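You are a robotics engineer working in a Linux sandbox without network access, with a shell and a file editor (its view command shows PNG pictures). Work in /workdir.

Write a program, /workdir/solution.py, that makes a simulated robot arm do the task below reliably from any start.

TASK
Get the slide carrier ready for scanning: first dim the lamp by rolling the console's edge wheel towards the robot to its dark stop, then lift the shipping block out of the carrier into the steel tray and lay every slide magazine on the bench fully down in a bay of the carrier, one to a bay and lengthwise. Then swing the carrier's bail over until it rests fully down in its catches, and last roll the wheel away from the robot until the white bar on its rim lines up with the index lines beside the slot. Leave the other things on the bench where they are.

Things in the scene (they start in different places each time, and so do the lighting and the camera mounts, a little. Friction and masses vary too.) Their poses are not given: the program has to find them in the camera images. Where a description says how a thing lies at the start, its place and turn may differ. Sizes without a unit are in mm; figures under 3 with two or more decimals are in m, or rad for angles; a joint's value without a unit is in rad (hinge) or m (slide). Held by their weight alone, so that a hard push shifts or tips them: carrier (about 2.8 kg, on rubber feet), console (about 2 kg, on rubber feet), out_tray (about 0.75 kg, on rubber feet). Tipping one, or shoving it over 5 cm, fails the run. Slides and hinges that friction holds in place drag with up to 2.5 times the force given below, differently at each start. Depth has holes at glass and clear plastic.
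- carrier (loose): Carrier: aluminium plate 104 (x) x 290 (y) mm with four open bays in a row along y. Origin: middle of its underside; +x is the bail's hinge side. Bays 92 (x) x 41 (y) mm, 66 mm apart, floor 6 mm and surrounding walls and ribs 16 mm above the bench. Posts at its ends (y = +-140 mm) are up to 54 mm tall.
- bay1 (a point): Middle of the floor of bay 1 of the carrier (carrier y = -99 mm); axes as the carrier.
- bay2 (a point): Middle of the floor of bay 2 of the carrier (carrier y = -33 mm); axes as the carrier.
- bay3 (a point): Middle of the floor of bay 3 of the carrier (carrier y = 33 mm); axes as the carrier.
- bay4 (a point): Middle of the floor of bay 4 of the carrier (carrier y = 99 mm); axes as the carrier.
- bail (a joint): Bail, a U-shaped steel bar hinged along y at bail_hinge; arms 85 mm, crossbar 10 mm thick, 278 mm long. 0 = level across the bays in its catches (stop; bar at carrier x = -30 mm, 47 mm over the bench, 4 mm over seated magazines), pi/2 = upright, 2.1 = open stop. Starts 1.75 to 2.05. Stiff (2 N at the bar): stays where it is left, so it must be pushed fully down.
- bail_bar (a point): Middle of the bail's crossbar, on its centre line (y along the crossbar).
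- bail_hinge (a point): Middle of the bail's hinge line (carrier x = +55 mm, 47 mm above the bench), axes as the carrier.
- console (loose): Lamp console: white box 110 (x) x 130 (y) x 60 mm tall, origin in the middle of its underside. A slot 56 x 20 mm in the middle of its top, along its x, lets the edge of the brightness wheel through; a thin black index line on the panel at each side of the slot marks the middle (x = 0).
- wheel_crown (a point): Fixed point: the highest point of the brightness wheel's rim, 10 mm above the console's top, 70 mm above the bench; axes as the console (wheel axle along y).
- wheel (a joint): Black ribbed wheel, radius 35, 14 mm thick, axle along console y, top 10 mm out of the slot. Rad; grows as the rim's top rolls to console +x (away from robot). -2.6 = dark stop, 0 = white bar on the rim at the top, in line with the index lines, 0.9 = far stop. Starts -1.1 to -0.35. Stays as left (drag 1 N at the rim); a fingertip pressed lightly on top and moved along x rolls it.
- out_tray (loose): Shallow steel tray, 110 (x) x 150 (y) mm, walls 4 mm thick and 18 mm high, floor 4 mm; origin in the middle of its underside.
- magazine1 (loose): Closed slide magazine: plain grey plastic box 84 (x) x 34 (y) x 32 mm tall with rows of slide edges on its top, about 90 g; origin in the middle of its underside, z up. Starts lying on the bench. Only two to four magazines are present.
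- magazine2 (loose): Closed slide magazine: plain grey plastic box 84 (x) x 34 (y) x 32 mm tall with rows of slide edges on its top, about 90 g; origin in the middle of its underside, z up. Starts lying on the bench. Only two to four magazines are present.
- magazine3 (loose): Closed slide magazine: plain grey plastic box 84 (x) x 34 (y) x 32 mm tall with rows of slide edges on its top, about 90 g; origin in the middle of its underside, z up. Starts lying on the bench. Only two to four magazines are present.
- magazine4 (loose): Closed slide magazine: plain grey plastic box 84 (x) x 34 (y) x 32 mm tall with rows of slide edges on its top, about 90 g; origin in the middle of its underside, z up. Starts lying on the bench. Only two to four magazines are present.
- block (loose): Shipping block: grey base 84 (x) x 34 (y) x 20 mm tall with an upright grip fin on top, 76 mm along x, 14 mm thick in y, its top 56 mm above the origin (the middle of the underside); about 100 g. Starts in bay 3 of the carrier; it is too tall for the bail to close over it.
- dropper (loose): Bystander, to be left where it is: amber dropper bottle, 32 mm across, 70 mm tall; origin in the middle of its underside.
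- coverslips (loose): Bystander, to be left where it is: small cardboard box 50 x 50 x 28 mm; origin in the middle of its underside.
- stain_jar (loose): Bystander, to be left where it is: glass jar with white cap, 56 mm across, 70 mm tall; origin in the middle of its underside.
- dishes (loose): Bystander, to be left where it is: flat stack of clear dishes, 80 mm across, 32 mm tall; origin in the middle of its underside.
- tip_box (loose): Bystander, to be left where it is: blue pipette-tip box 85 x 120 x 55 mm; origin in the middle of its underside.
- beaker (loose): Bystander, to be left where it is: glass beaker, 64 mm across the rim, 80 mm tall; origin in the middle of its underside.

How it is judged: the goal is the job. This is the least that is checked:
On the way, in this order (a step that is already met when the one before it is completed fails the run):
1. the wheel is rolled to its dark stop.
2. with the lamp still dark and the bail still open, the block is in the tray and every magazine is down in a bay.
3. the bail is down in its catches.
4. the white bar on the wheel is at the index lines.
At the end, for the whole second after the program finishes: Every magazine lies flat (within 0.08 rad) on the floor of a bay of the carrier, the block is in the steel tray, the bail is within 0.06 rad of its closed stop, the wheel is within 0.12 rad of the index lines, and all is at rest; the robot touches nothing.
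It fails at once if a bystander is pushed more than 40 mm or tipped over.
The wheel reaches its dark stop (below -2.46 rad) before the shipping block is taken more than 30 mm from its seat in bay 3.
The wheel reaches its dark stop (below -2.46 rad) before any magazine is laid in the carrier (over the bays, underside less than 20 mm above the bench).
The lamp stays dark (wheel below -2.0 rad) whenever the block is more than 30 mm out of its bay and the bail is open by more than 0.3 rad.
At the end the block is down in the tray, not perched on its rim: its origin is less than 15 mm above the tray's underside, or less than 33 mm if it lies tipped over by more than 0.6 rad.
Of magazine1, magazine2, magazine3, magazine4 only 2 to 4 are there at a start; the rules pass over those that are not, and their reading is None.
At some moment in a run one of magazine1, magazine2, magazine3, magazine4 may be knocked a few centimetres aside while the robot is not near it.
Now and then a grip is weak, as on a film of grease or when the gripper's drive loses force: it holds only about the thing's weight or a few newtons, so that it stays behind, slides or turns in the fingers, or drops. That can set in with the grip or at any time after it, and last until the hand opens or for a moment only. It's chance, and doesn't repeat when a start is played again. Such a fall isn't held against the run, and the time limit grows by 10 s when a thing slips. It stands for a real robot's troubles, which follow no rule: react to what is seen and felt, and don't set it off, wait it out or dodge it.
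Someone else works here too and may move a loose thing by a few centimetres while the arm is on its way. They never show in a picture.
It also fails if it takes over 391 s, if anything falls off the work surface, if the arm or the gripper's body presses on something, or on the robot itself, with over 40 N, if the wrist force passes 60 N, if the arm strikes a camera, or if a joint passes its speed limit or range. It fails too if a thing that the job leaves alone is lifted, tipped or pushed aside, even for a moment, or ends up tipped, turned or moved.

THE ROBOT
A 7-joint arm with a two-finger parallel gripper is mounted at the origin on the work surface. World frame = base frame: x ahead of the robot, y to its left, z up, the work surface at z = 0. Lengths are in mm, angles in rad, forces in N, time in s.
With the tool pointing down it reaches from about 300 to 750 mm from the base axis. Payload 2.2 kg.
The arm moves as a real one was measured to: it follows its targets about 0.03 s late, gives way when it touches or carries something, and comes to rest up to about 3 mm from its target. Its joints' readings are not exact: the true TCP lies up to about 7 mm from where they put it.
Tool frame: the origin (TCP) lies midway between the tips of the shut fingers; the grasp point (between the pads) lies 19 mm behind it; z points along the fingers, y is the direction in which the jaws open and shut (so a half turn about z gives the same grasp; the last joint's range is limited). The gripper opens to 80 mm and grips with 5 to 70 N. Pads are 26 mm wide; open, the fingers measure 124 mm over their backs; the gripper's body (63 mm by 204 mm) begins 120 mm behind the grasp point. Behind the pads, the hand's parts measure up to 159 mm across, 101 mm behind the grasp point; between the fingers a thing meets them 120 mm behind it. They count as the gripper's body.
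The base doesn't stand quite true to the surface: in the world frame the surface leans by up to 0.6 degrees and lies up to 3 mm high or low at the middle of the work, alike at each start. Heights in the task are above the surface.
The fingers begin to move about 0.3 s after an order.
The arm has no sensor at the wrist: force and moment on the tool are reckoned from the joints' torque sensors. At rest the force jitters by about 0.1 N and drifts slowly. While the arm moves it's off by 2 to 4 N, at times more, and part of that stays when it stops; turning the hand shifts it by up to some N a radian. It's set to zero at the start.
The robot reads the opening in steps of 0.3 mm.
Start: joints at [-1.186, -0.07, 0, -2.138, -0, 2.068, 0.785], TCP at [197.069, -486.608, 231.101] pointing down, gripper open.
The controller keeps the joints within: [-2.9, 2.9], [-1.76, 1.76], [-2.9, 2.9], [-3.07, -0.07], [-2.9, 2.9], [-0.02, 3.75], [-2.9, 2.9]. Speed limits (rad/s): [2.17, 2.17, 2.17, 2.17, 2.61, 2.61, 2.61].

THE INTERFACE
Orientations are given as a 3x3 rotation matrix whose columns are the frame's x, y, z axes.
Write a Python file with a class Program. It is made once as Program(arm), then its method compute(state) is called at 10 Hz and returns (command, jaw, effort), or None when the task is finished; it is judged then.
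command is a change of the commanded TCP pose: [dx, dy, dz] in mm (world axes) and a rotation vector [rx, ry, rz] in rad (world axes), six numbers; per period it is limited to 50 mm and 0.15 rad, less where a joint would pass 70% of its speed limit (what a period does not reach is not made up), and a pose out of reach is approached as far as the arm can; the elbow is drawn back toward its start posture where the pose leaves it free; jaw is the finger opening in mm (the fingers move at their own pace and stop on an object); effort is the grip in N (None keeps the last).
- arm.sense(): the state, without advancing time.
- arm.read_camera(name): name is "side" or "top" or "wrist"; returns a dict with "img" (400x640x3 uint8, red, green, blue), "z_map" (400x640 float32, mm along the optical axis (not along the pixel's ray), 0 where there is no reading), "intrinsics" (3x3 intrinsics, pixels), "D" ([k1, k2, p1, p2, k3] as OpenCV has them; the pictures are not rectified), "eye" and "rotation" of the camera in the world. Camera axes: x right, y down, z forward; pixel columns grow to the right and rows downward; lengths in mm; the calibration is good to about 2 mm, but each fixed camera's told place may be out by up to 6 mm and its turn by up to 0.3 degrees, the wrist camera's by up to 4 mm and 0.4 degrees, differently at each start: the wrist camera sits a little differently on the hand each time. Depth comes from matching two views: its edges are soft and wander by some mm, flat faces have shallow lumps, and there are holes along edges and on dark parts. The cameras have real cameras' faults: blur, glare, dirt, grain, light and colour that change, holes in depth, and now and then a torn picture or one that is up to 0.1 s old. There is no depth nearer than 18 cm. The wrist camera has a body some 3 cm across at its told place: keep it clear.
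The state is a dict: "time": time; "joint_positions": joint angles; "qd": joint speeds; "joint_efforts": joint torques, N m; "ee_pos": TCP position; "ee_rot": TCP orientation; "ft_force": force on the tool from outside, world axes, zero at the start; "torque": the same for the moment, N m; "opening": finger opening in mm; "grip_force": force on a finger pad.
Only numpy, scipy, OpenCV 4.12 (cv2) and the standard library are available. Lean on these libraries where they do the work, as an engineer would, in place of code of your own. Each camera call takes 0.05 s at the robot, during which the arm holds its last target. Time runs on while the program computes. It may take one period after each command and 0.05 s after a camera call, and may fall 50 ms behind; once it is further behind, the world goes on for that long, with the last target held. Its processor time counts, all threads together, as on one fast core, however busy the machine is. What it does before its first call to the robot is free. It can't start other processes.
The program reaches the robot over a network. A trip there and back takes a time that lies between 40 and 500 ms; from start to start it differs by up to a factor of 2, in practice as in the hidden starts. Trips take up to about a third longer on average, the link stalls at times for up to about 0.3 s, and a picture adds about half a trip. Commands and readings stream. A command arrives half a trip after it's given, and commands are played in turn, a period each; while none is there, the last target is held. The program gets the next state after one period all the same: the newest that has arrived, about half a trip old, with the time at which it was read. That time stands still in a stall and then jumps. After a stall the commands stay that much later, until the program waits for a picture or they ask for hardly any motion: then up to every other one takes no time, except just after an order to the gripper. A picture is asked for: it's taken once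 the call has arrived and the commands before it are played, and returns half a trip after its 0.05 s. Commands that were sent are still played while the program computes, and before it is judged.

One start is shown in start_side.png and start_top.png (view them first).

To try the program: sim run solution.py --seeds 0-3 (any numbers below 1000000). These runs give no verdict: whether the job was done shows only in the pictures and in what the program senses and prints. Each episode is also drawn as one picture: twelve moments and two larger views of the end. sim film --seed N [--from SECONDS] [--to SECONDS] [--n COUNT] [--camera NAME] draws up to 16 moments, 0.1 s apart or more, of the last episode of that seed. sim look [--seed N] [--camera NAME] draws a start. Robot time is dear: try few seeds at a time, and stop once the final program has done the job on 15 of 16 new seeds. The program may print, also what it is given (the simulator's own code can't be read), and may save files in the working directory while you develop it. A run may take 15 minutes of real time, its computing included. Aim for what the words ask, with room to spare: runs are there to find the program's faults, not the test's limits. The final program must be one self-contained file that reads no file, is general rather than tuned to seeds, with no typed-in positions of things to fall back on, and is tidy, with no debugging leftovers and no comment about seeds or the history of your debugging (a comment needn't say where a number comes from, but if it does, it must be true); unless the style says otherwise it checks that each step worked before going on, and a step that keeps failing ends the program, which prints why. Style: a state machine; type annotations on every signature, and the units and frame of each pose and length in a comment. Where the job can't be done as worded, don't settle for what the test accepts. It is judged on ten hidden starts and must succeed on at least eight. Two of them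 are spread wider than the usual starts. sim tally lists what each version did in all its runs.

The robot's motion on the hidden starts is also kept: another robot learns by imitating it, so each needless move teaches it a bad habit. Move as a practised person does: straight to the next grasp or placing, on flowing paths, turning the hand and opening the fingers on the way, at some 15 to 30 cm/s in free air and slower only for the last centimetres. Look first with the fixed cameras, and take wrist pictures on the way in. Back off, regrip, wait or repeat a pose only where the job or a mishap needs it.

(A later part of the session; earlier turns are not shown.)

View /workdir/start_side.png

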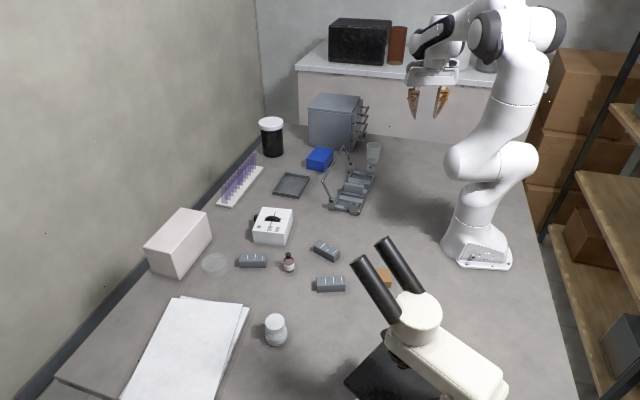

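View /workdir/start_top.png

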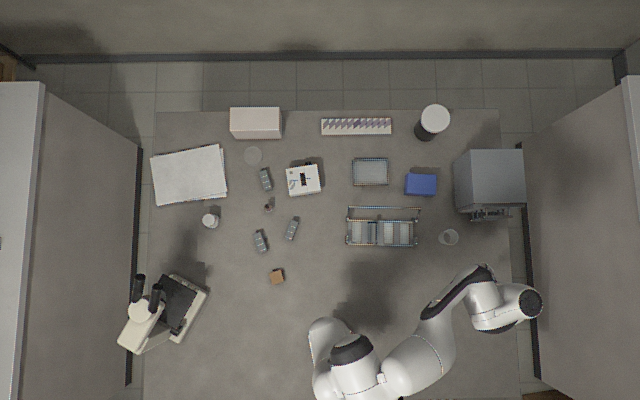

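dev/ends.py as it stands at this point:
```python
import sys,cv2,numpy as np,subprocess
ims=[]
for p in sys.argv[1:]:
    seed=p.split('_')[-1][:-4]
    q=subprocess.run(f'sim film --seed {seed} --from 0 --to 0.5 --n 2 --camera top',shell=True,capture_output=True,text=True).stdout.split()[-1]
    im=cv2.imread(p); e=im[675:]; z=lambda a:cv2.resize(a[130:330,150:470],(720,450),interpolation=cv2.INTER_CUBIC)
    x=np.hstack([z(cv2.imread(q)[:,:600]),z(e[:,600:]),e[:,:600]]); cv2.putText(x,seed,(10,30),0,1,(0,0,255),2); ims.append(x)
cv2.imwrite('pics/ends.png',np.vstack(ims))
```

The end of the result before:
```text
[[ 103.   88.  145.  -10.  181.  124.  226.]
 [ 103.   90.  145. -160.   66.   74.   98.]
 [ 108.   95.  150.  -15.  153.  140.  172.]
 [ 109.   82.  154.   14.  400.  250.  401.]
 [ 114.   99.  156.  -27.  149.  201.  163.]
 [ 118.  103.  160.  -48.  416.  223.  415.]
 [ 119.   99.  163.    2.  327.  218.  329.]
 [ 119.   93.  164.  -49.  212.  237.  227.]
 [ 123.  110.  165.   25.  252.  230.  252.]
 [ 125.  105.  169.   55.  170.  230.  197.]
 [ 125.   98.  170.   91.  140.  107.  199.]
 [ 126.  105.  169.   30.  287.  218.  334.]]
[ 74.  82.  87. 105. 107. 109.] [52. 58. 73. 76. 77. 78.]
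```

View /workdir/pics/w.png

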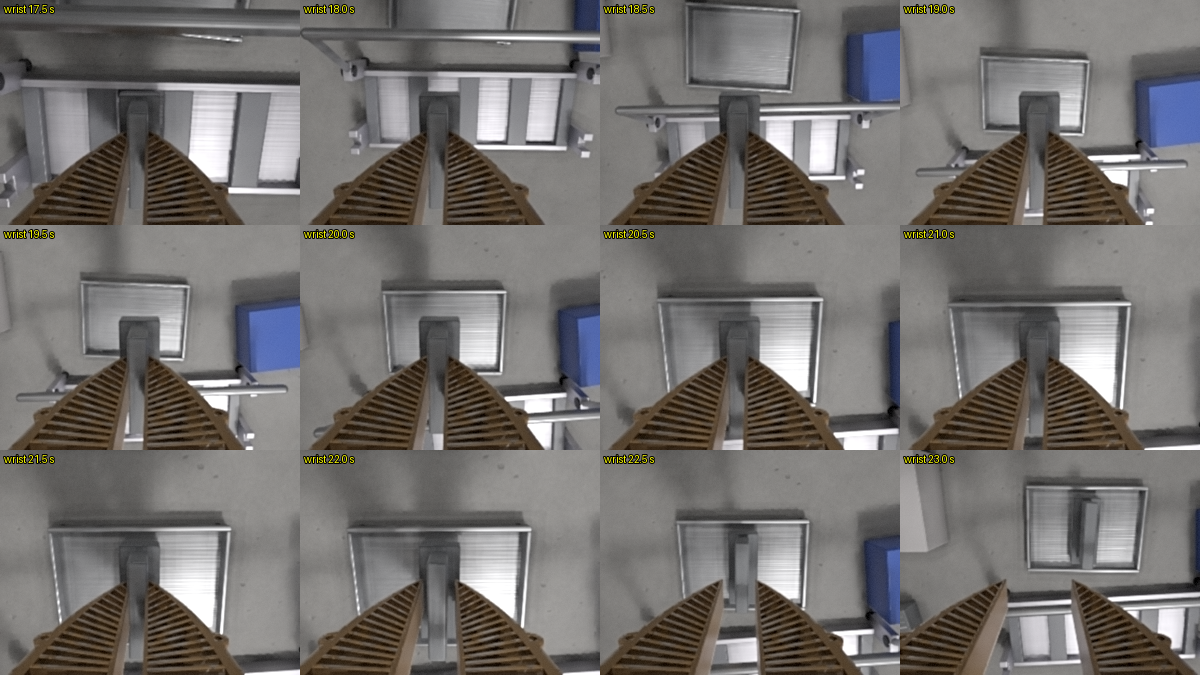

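```bash
cd /workdir && sim run solution.py --seeds 123-126 2>&1 | tee dev/runs7.txt | grep -v drawn; python3 dev/ends.py $(grep -o '/workdir/pics/film[^ ]*png' dev/runs7.txt); sim tally | tail -1
```

View /workdir/pics/ends.png

```text
seed 123: ran (72.63 s, 0.37 s of it while the program computed)
  peaks (forces smoothed over 0.04 s; joint_speed as a share of its limit): {'wrist_N': 12.48, 'joint_speed': 0.48}; upsets: ['magazine1 was moved 18 mm at 4.2 s', 'magazine4 knocked at 57.0 s']
  printed:
    70.7 s: done, 3 magazines loaded.
seed 124: ran (58.48 s, 0.4 s of it while the program computed)
  peaks (forces smoothed over 0.04 s; joint_speed as a share of its limit): {'wrist_N': 11.04, 'joint_speed': 0.48}; upsets: ['magazine2 knocked at 32.0 s']
  printed:
    56.6 s: done, 2 magazines loaded.
seed 125: ran (86.03 s, 0.34 s of it while the program computed)
  peaks (forces smoothed over 0.04 s; joint_speed as a share of its limit): {'wrist_N': 10.87, 'joint_speed': 0.39}; upsets: ['magazine1 was moved 32 mm at 25.6 s']
  printed:
    84.1 s: done, 4 magazines loaded.
seed 126: ran (69.22 s, 0.38 s of it while the program computed)
  peaks (forces smoothed over 0.04 s; joint_speed as a share of its limit): {'wrist_N': 11.42, 'joint_speed': 0.47}; upsets: ['magazine2 was moved 18 mm at 22.1 s', 'magazine2 knocked at 22.1 s']
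  printed:
    67.4 s: done, 3 magazines loaded.
4 run
version 21, solution.py as it stands: 12 runs, on seeds 115-126; peak wrist force 15 N, highest fall 0 mm, largest shift of a thing to be left alone 8 mm
```

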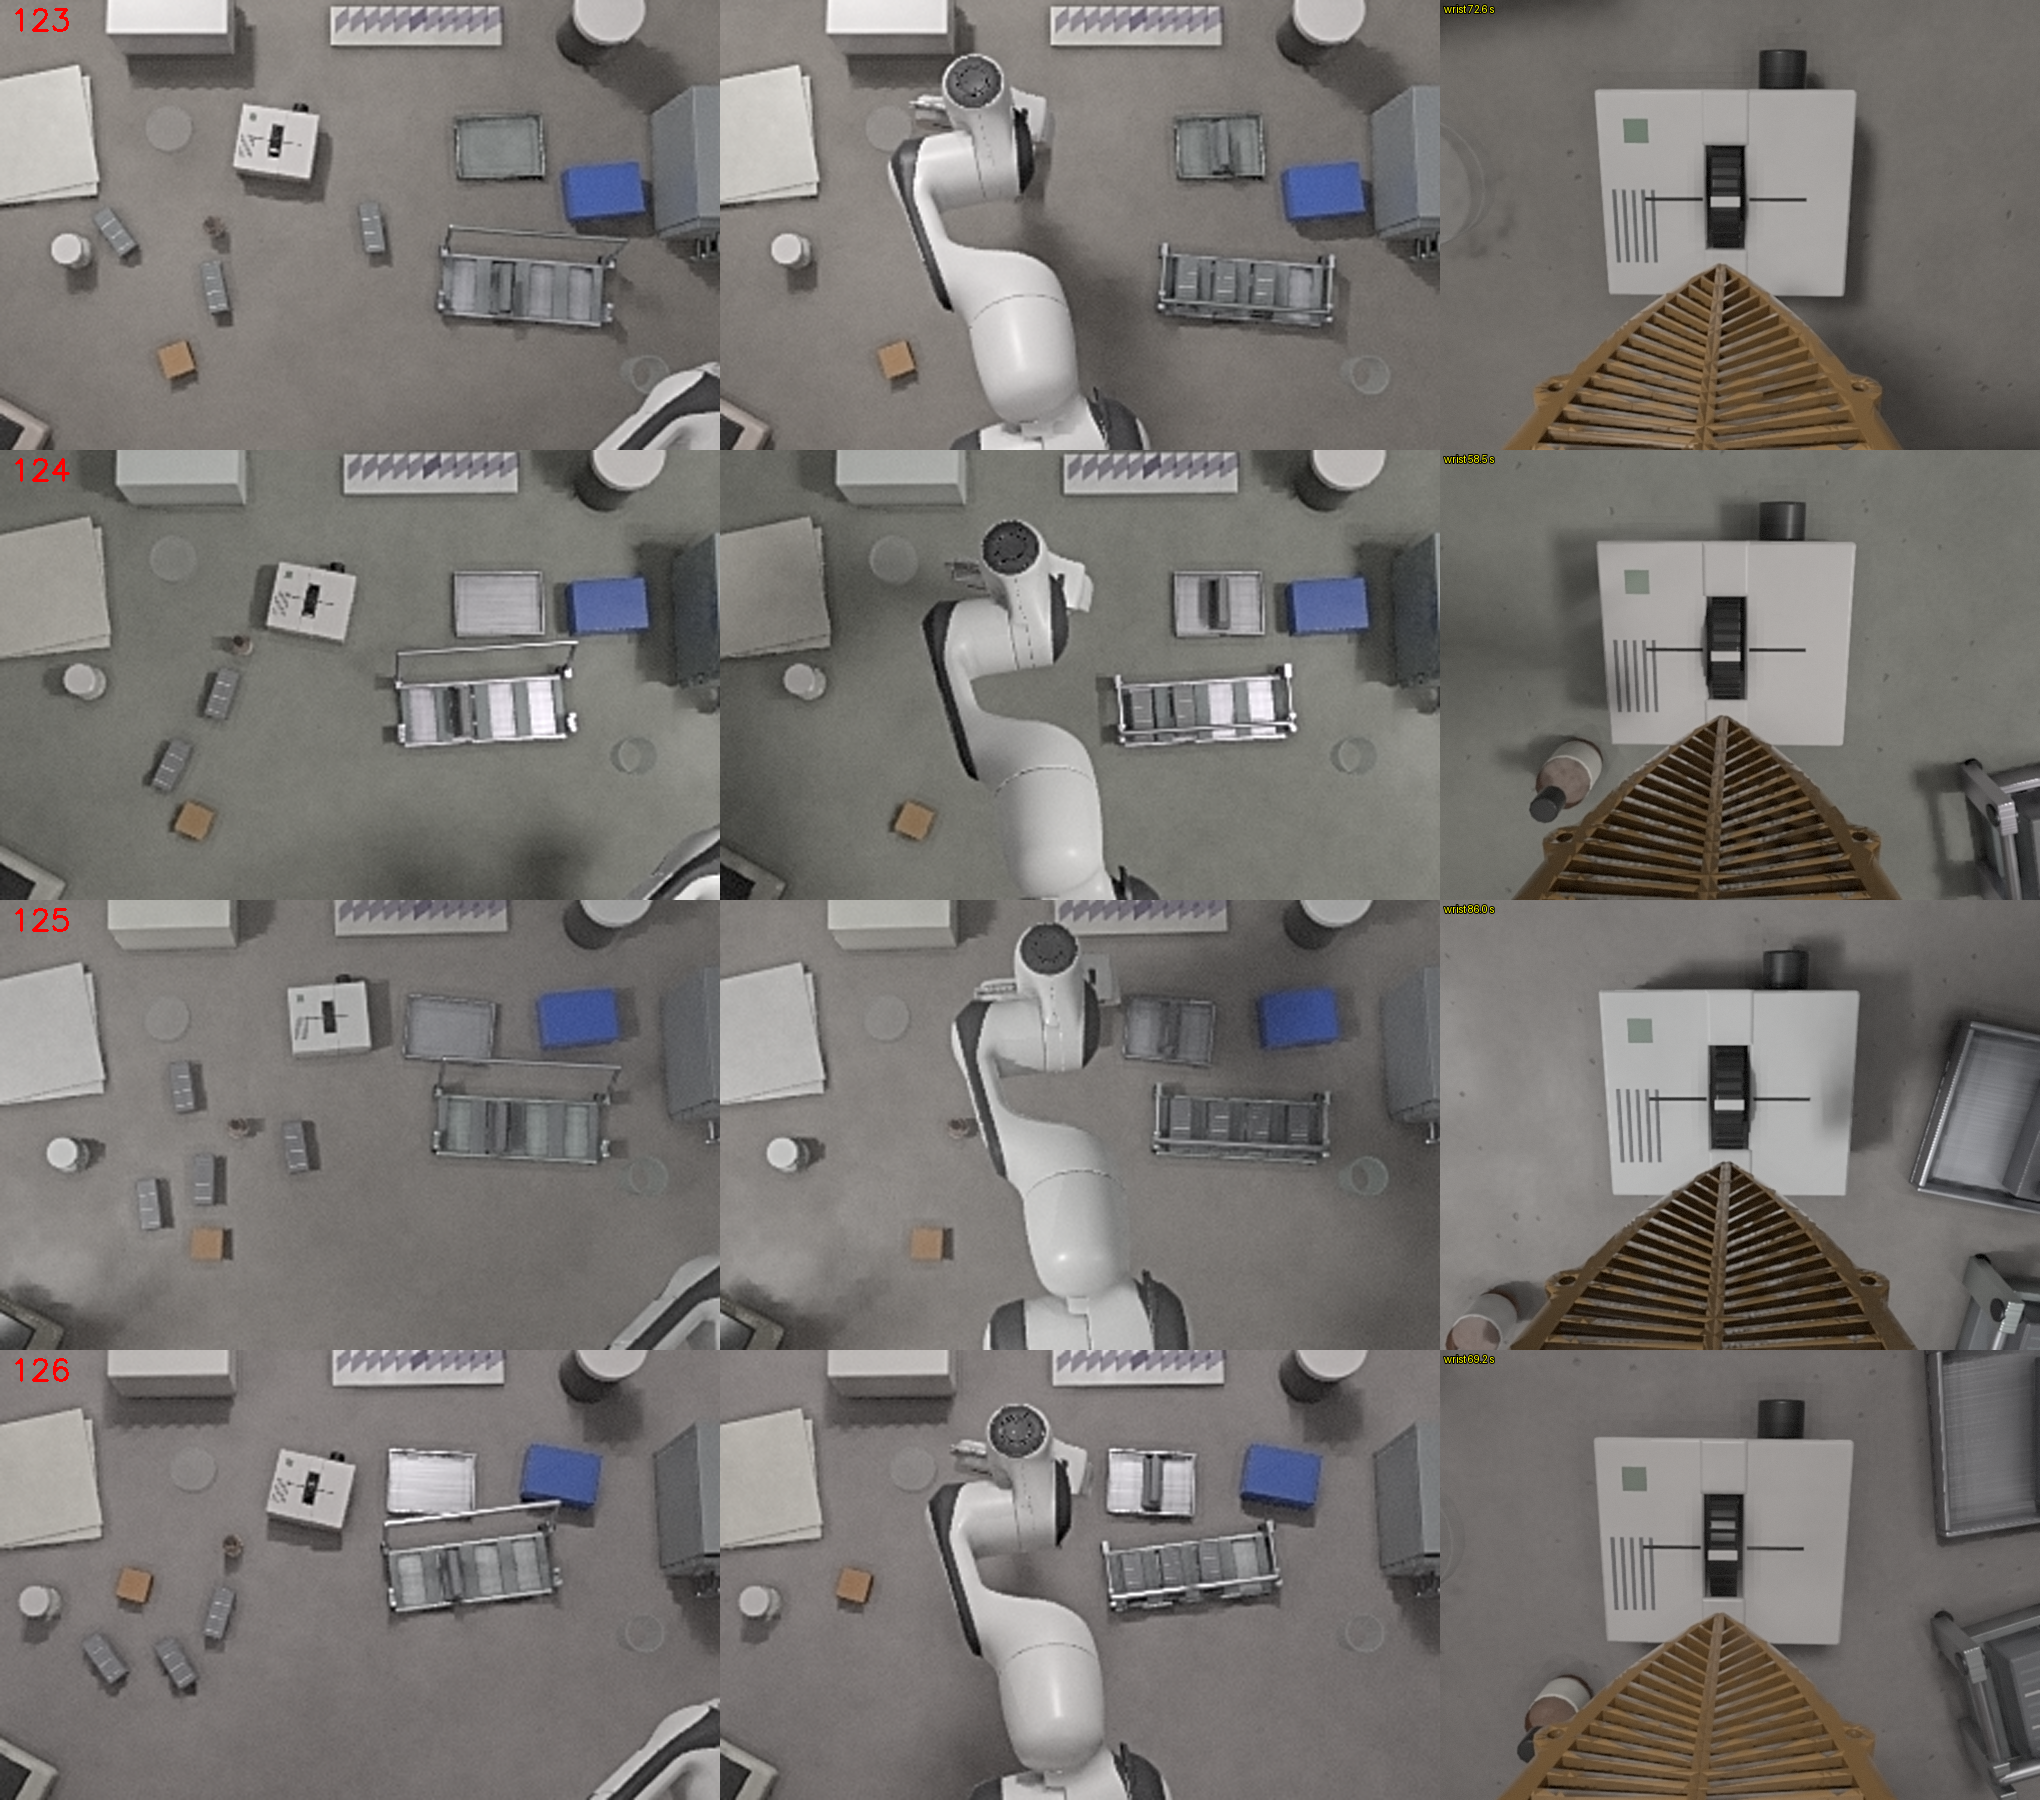

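```bash
cd /workdir && sim run solution.py --seeds 127-130 2>&1 | tee dev/runs8.txt | grep -v drawn; python3 dev/ends.py $(grep -o '/workdir/pics/film[^ ]*png' dev/runs8.txt); sim tally | tail -1; md5sum solution.py
```

View /workdir/pics/ends.png

```text
seed 127: ran (59.81 s, 0.31 s of it while the program computed)
  peaks (forces smoothed over 0.04 s; joint_speed as a share of its limit): {'wrist_N': 14.37, 'joint_speed': 0.51}; upsets: ['magazine3 knocked at 31.8 s']
  printed:
    57.7 s: done, 2 magazines loaded.
seed 128: ran (59.72 s, 0.44 s of it while the program computed)
  peaks (forces smoothed over 0.04 s; joint_speed as a share of its limit): {'wrist_N': 12.67, 'joint_speed': 0.42}
  printed:
    57.7 s: done, 2 magazines loaded.
seed 129: ran (74.96 s, 0.4 s of it while the program computed)
  peaks (forces smoothed over 0.04 s; joint_speed as a share of its limit): {'wrist_N': 15.28, 'joint_speed': 0.51}; upsets: ['magazine4 knocked at 60.2 s']
  printed:
    8.0 s, DIM_LAMP: the fingers missed the wheel
    73.0 s: done, 3 magazines loaded.
seed 130: ran (70.98 s, 0.41 s of it while the program computed)
  peaks (forces smoothed over 0.04 s; joint_speed as a share of its limit): {'wrist_N': 10.67, 'joint_speed': 0.42}; upsets: ['magazine1 was moved 34 mm at 4.2 s', 'magazine1 knocked at 42.7 s']
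  printed:
    69.0 s: done, 3 magazines loaded.
4 run
version 21, solution.py as it stands: 16 runs, on seeds 115-130; peak wrist force 15 N, highest fall 0 mm, largest shift of a thing to be left alone 8 mm
b831823dbdb77af9cd92d5da63644da5  solution.py
```

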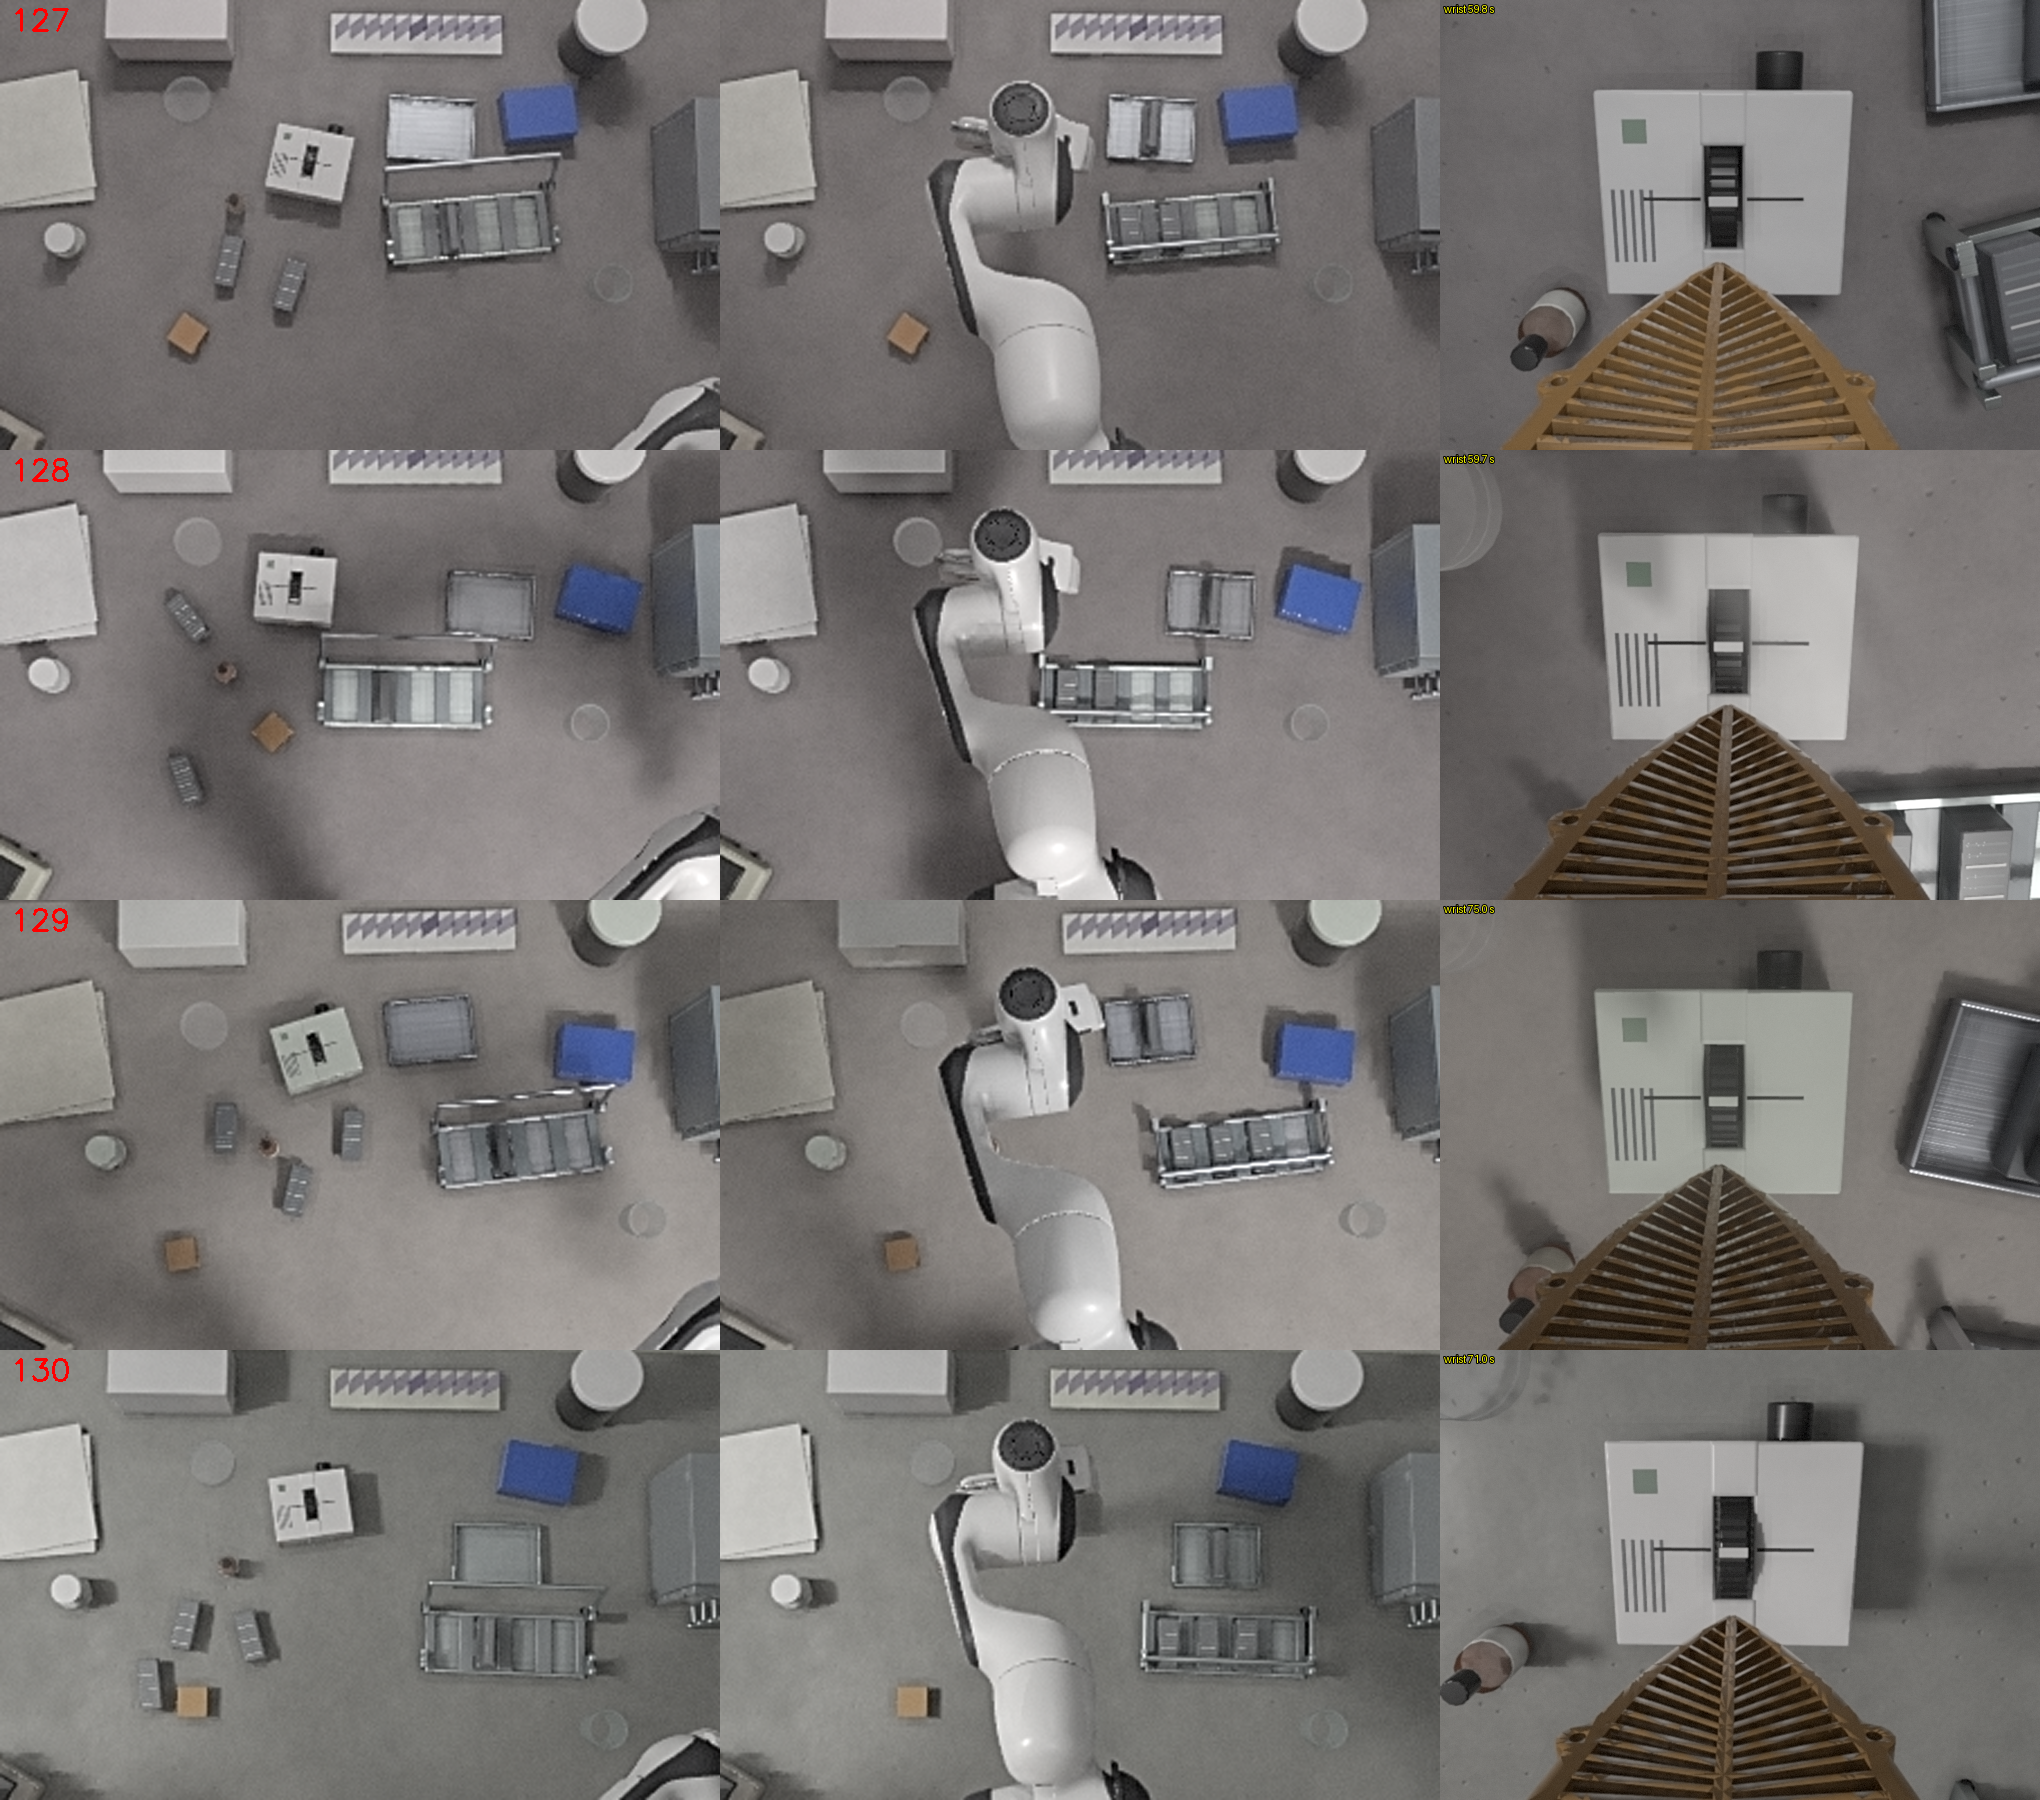

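```bash
cd /workdir && p=$(sim film --seed 129 --from 6.2 --to 9.5 --n 12 --camera wrist | awk '{print $NF}'); cp $p pics/w.png; cat dev/runs[5-8].txt | grep -c knocked; cat dev/runs[5-8].txt | grep -c "was moved"; cat dev/runs[5-8].txt | grep -o "joint_speed': [0-9.]*" | sort | tail -1; grep -n -i -E "seed|debug|todo|open\(|pickle|print\(" solution.py; grep -n "^import\|^from" solution.py; grep -n "  # \|^ *# " solution.py | grep -v -- "-----" | cut -c1-150
```

View /workdir/pics/w.png

```text
13
9
joint_speed': 0.56
1156:                print(f"{self.robot.state['time']:.1f} s, {state.name}: {setback.reason}")
1158:                    print(f"Giving up: {state.name} keeps failing ({setback.reason}).")
1161:        print(f"{self.robot.state['time']:.1f} s: done, {len(self.seated)} magazines loaded.")
12:from __future__ import annotations
14:from collections import Counter
15:from dataclasses import dataclass
16:from enum import Enum, auto
17:from itertools import cycle
18:from typing import Any, Callable, Generator, NamedTuple, Optional, Sequence
20:import cv2
21:import numpy as np
22:from scipy import ndimage, stats
23:from scipy.spatial.transform import Rotation
31:# Geometry
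99:# Shapes: mm, each in the thing's own frame, heights above the bench.
110:OPEN_STOP = 2.1                                               # rad, bail
111:CARRIER_SURROUND = Box(8, 0, 120, 2 * BAIL_HALF_SPAN, 54)     # plate and posts
114:BAIL_SWEEP = Box(80, 0, 40, 2 * BAIL_HALF_SPAN, 137)          # where the open bail can be
124:CLUTTER = 80.0             # the tallest of the other things on the bench
126:# Fingers (mm, tool frame): wedges that end in an edge along x.
127:PAD_HALF, BODY_HALF = 13.0, 32.0     # half widths along x of a pad and of the gripper's body
128:FINGER_TAPER = 0.48        # thickness gained per mm behind the tip, along the pad
129:FINGER_THICKNESS = 22.0    # at the end of the pad
131:# Distances (mm) from the base axis.
132:HAND_REACH = (300.0, 735.0)     # where the hand goes to look
133:REACH = (270.0, 810.0)          # where things to be handled are looked for
137:# Perception
162:        # The same heights with pinholes and thin gaps closed; wide holes stay NaN.
332:            # Heights between which each ray is over the box; depth makes things a little fat.
353:# The fixed cameras: rough poses anywhere in reach.
355:WORK_CENTRE, WORK_RADIUS = np.array([np.mean(REACH), 0.0]), 640.0    # mm, world: covers REACH
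356:AWAY = np.arange(-1.0, 1.01, 0.1)               # yaws of a frame whose x points away from the robot
450:# The wrist camera: exact poses near a rough one.
559:    offsets = np.arange(-3.0, 3.01, 0.2)      # mm, console x
666:    if abs(slope) < 0.07:      # within the noise of so short a strip
671:    # The magazine reaches as far as both its top and its underside hide what is beyond.
689:# Planning
692:PERIOD = 0.1                                     # s
693:CRUISE, APPROACH, CREEP = 280.0, 170.0, 45.0     # mm/s: free air, near things, last centimetre
694:ACCELERATION = 650.0                             # mm/s^2
695:TURN_RATE = 1.0                                  # rad/s
696:MARGIN = 12.0                                    # mm kept clear above things
697:BULK = 54.0                                      # mm, radius around the TCP kept clear of the bail
819:TIP_FLAT = 10.5        # mm either side of the TCP over which the shut fingers' edge is straight
820:STROKE = 36.0          # mm of rim rolled by one stroke at most
821:# How deep (mm) the arm is aimed into the wheel; its give turns each mm into about 1.5 N.  The light
822:# press rolls it cleanly, the firm one makes a skid at the stop plain to feel.
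824:UNFELT_ROLL = 1.6      # mm a stroke away from the robot rolls beyond what the joints show
825:CROWN = WHEEL_AXLE + WHEEL_RADIUS      # mm, height of the top of the rim
847:    rolled: float      # mm of rim that passed under the fingers, + away from the robot
848:    drag: float        # N against the fingers over the last part
849:    lag: float         # mm by which the arm was held back at the end
850:    crown: float       # mm, the TCP's height while it was on the crown
918:# The robot
921:Motion = Generator[Array, None, Any]     # yields one command per period and returns a result
922:GRIP = 35.0                              # N
923:STALL = 0.3                              # s for which the link to the robot may stall
938:        self.felt: list[dict[str, Any]] = []                  # the states since it was last cleared
939:        self.pos = np.array(self.state["ee_pos"], float)      # commanded TCP, mm, world
940:        self.rot = np.array(self.state["ee_rot"], float)      # commanded orientation, world
941:        self.jaw = 80.0                                       # commanded opening, mm
942:        self.holding: Optional[float] = None                  # width of the thing held, mm
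943:        self.mount_place, self.mount_turn = np.zeros(3), np.eye(3)    # told camera pose, tool frame
944:        self.mount_error = np.zeros(3)                        # mm, tool frame
1071:# The job
1096:MAX_SETBACKS = 8                              # per state and number of bays loaded
1098:DARK_STOP = -2.6                              # rad, wheel
1099:MAGAZINE_BITE, BLOCK_BITE = 18.0, 26.0        # mm of the thing's height between the fingers
1100:LOOK_HEIGHT = CLUTTER + MARGIN + MAGAZINE.top - MAGAZINE_BITE     # mm, TCP above the bench
1101:WIDE_HEIGHT = BAIL_SWEEP.top + MARGIN + 4                         # mm, for a wider picture
1102:SEARCH_HEIGHT = 260.0                                             # mm, for the widest
1103:VANTAGES = ((-85, 0), (-180, 0), (10, 0), (-85, 220), (-85, -220))     # mm, from the place sought
1111:        # What is known of the scene; poses are in the world frame.
1114:        self.blocks: list[Pose] = []           # where to look for the block, likeliest first
1116:        self.trays: list[Pose] = []            # likeliest first
1117:        self.magazines: list[Pose] = []        # still to be loaded, in this order
1118:        self.false_leads: list[Pose] = []      # where a magazine was looked for in vain
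1119:        self.vantages = cycle(VANTAGES)        # where the next search is made from
1120:        self.seated: set[int] = set()          # bays that are loaded
1121:        self.taken = 0                         # different magazines that have been in the fingers
1122:        self.bail = OPEN_STOP                  # rad, as last seen
1123:        self.carrier_z = self.console_z = 0.0  # mm, world z of the bench under each
1124:        self.wheel = DARK_STOP                 # rad, best guess once the lamp is dimmed
1125:        self.free_lag: Optional[float] = None  # mm, Stroke.lag while the wheel turns freely
1126:        self.surplus = 2.7                     # mm a stroke rolls beyond its ordered length
1127:        # The load in the fingers (mm, tool frame): x of its middle and z of its underside.
1129:        self.snagged = False                   # this load has already been stopped above a bay
1130:        self.roll_towards: Optional[Array] = None     # world xy direction for a tipped magazine
1163:    # Getting about
1191:        if abs(place.yaw - robot.yaw) > 0.3:      # too far to turn on the way down
1204:    # Finding and taking things
1301:            if spotted and apart(spotted, self.carrier) < 120:      # the arm may hide it
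1306:    # Working the wheel
1338:            robot.mount_error[2] += 2.0      # reach a little deeper next time
1340:        # The crown's known height tells how far off the wrist camera's heights are.
1345:    # States
1349:        yield from ()      # the only state in which the arm stays still
1368:            # The first stroke is firm too, as the camera's heights are yet to be checked by touch.
1370:            # The very first stroke cannot reach the stop, so it shows what free rolling feels like.
1371:            # Three reach it from any start; before that the skid must be beyond doubt.
1455:        if dropped:      # it must not be mixed up with one that is still waiting
1514:                self.ahead, self.hang = seen      # it has slid or turned in the fingers
1575:                    angle = -0.8                  # out of sight means still short
```

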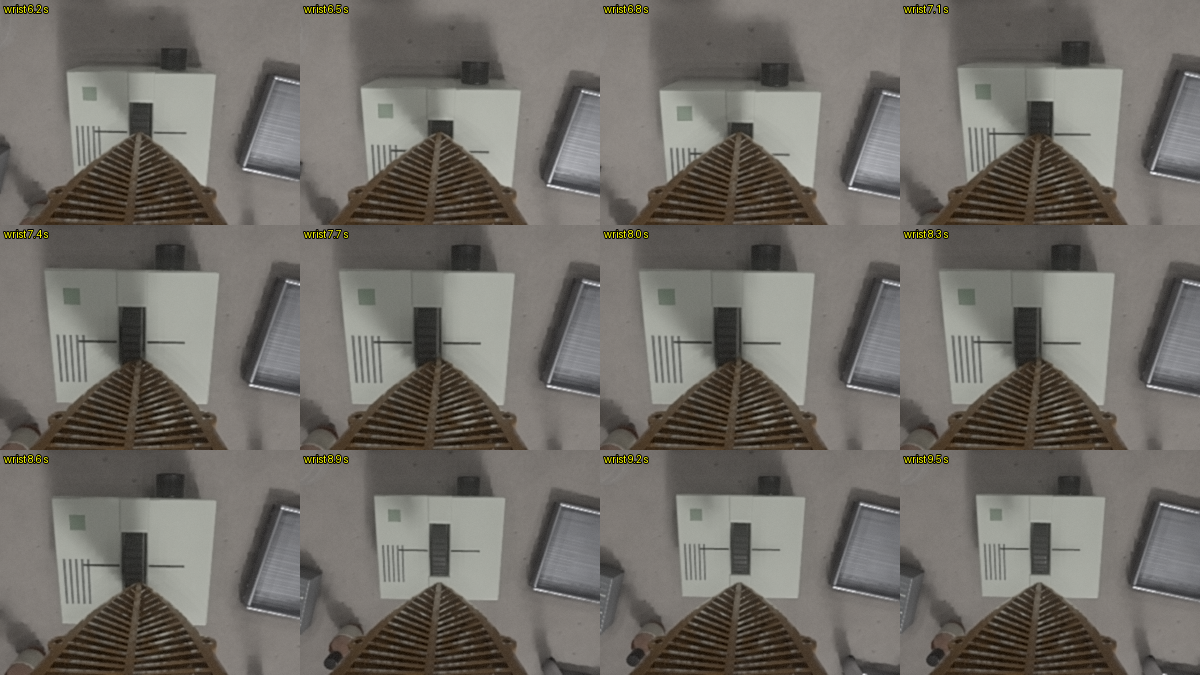

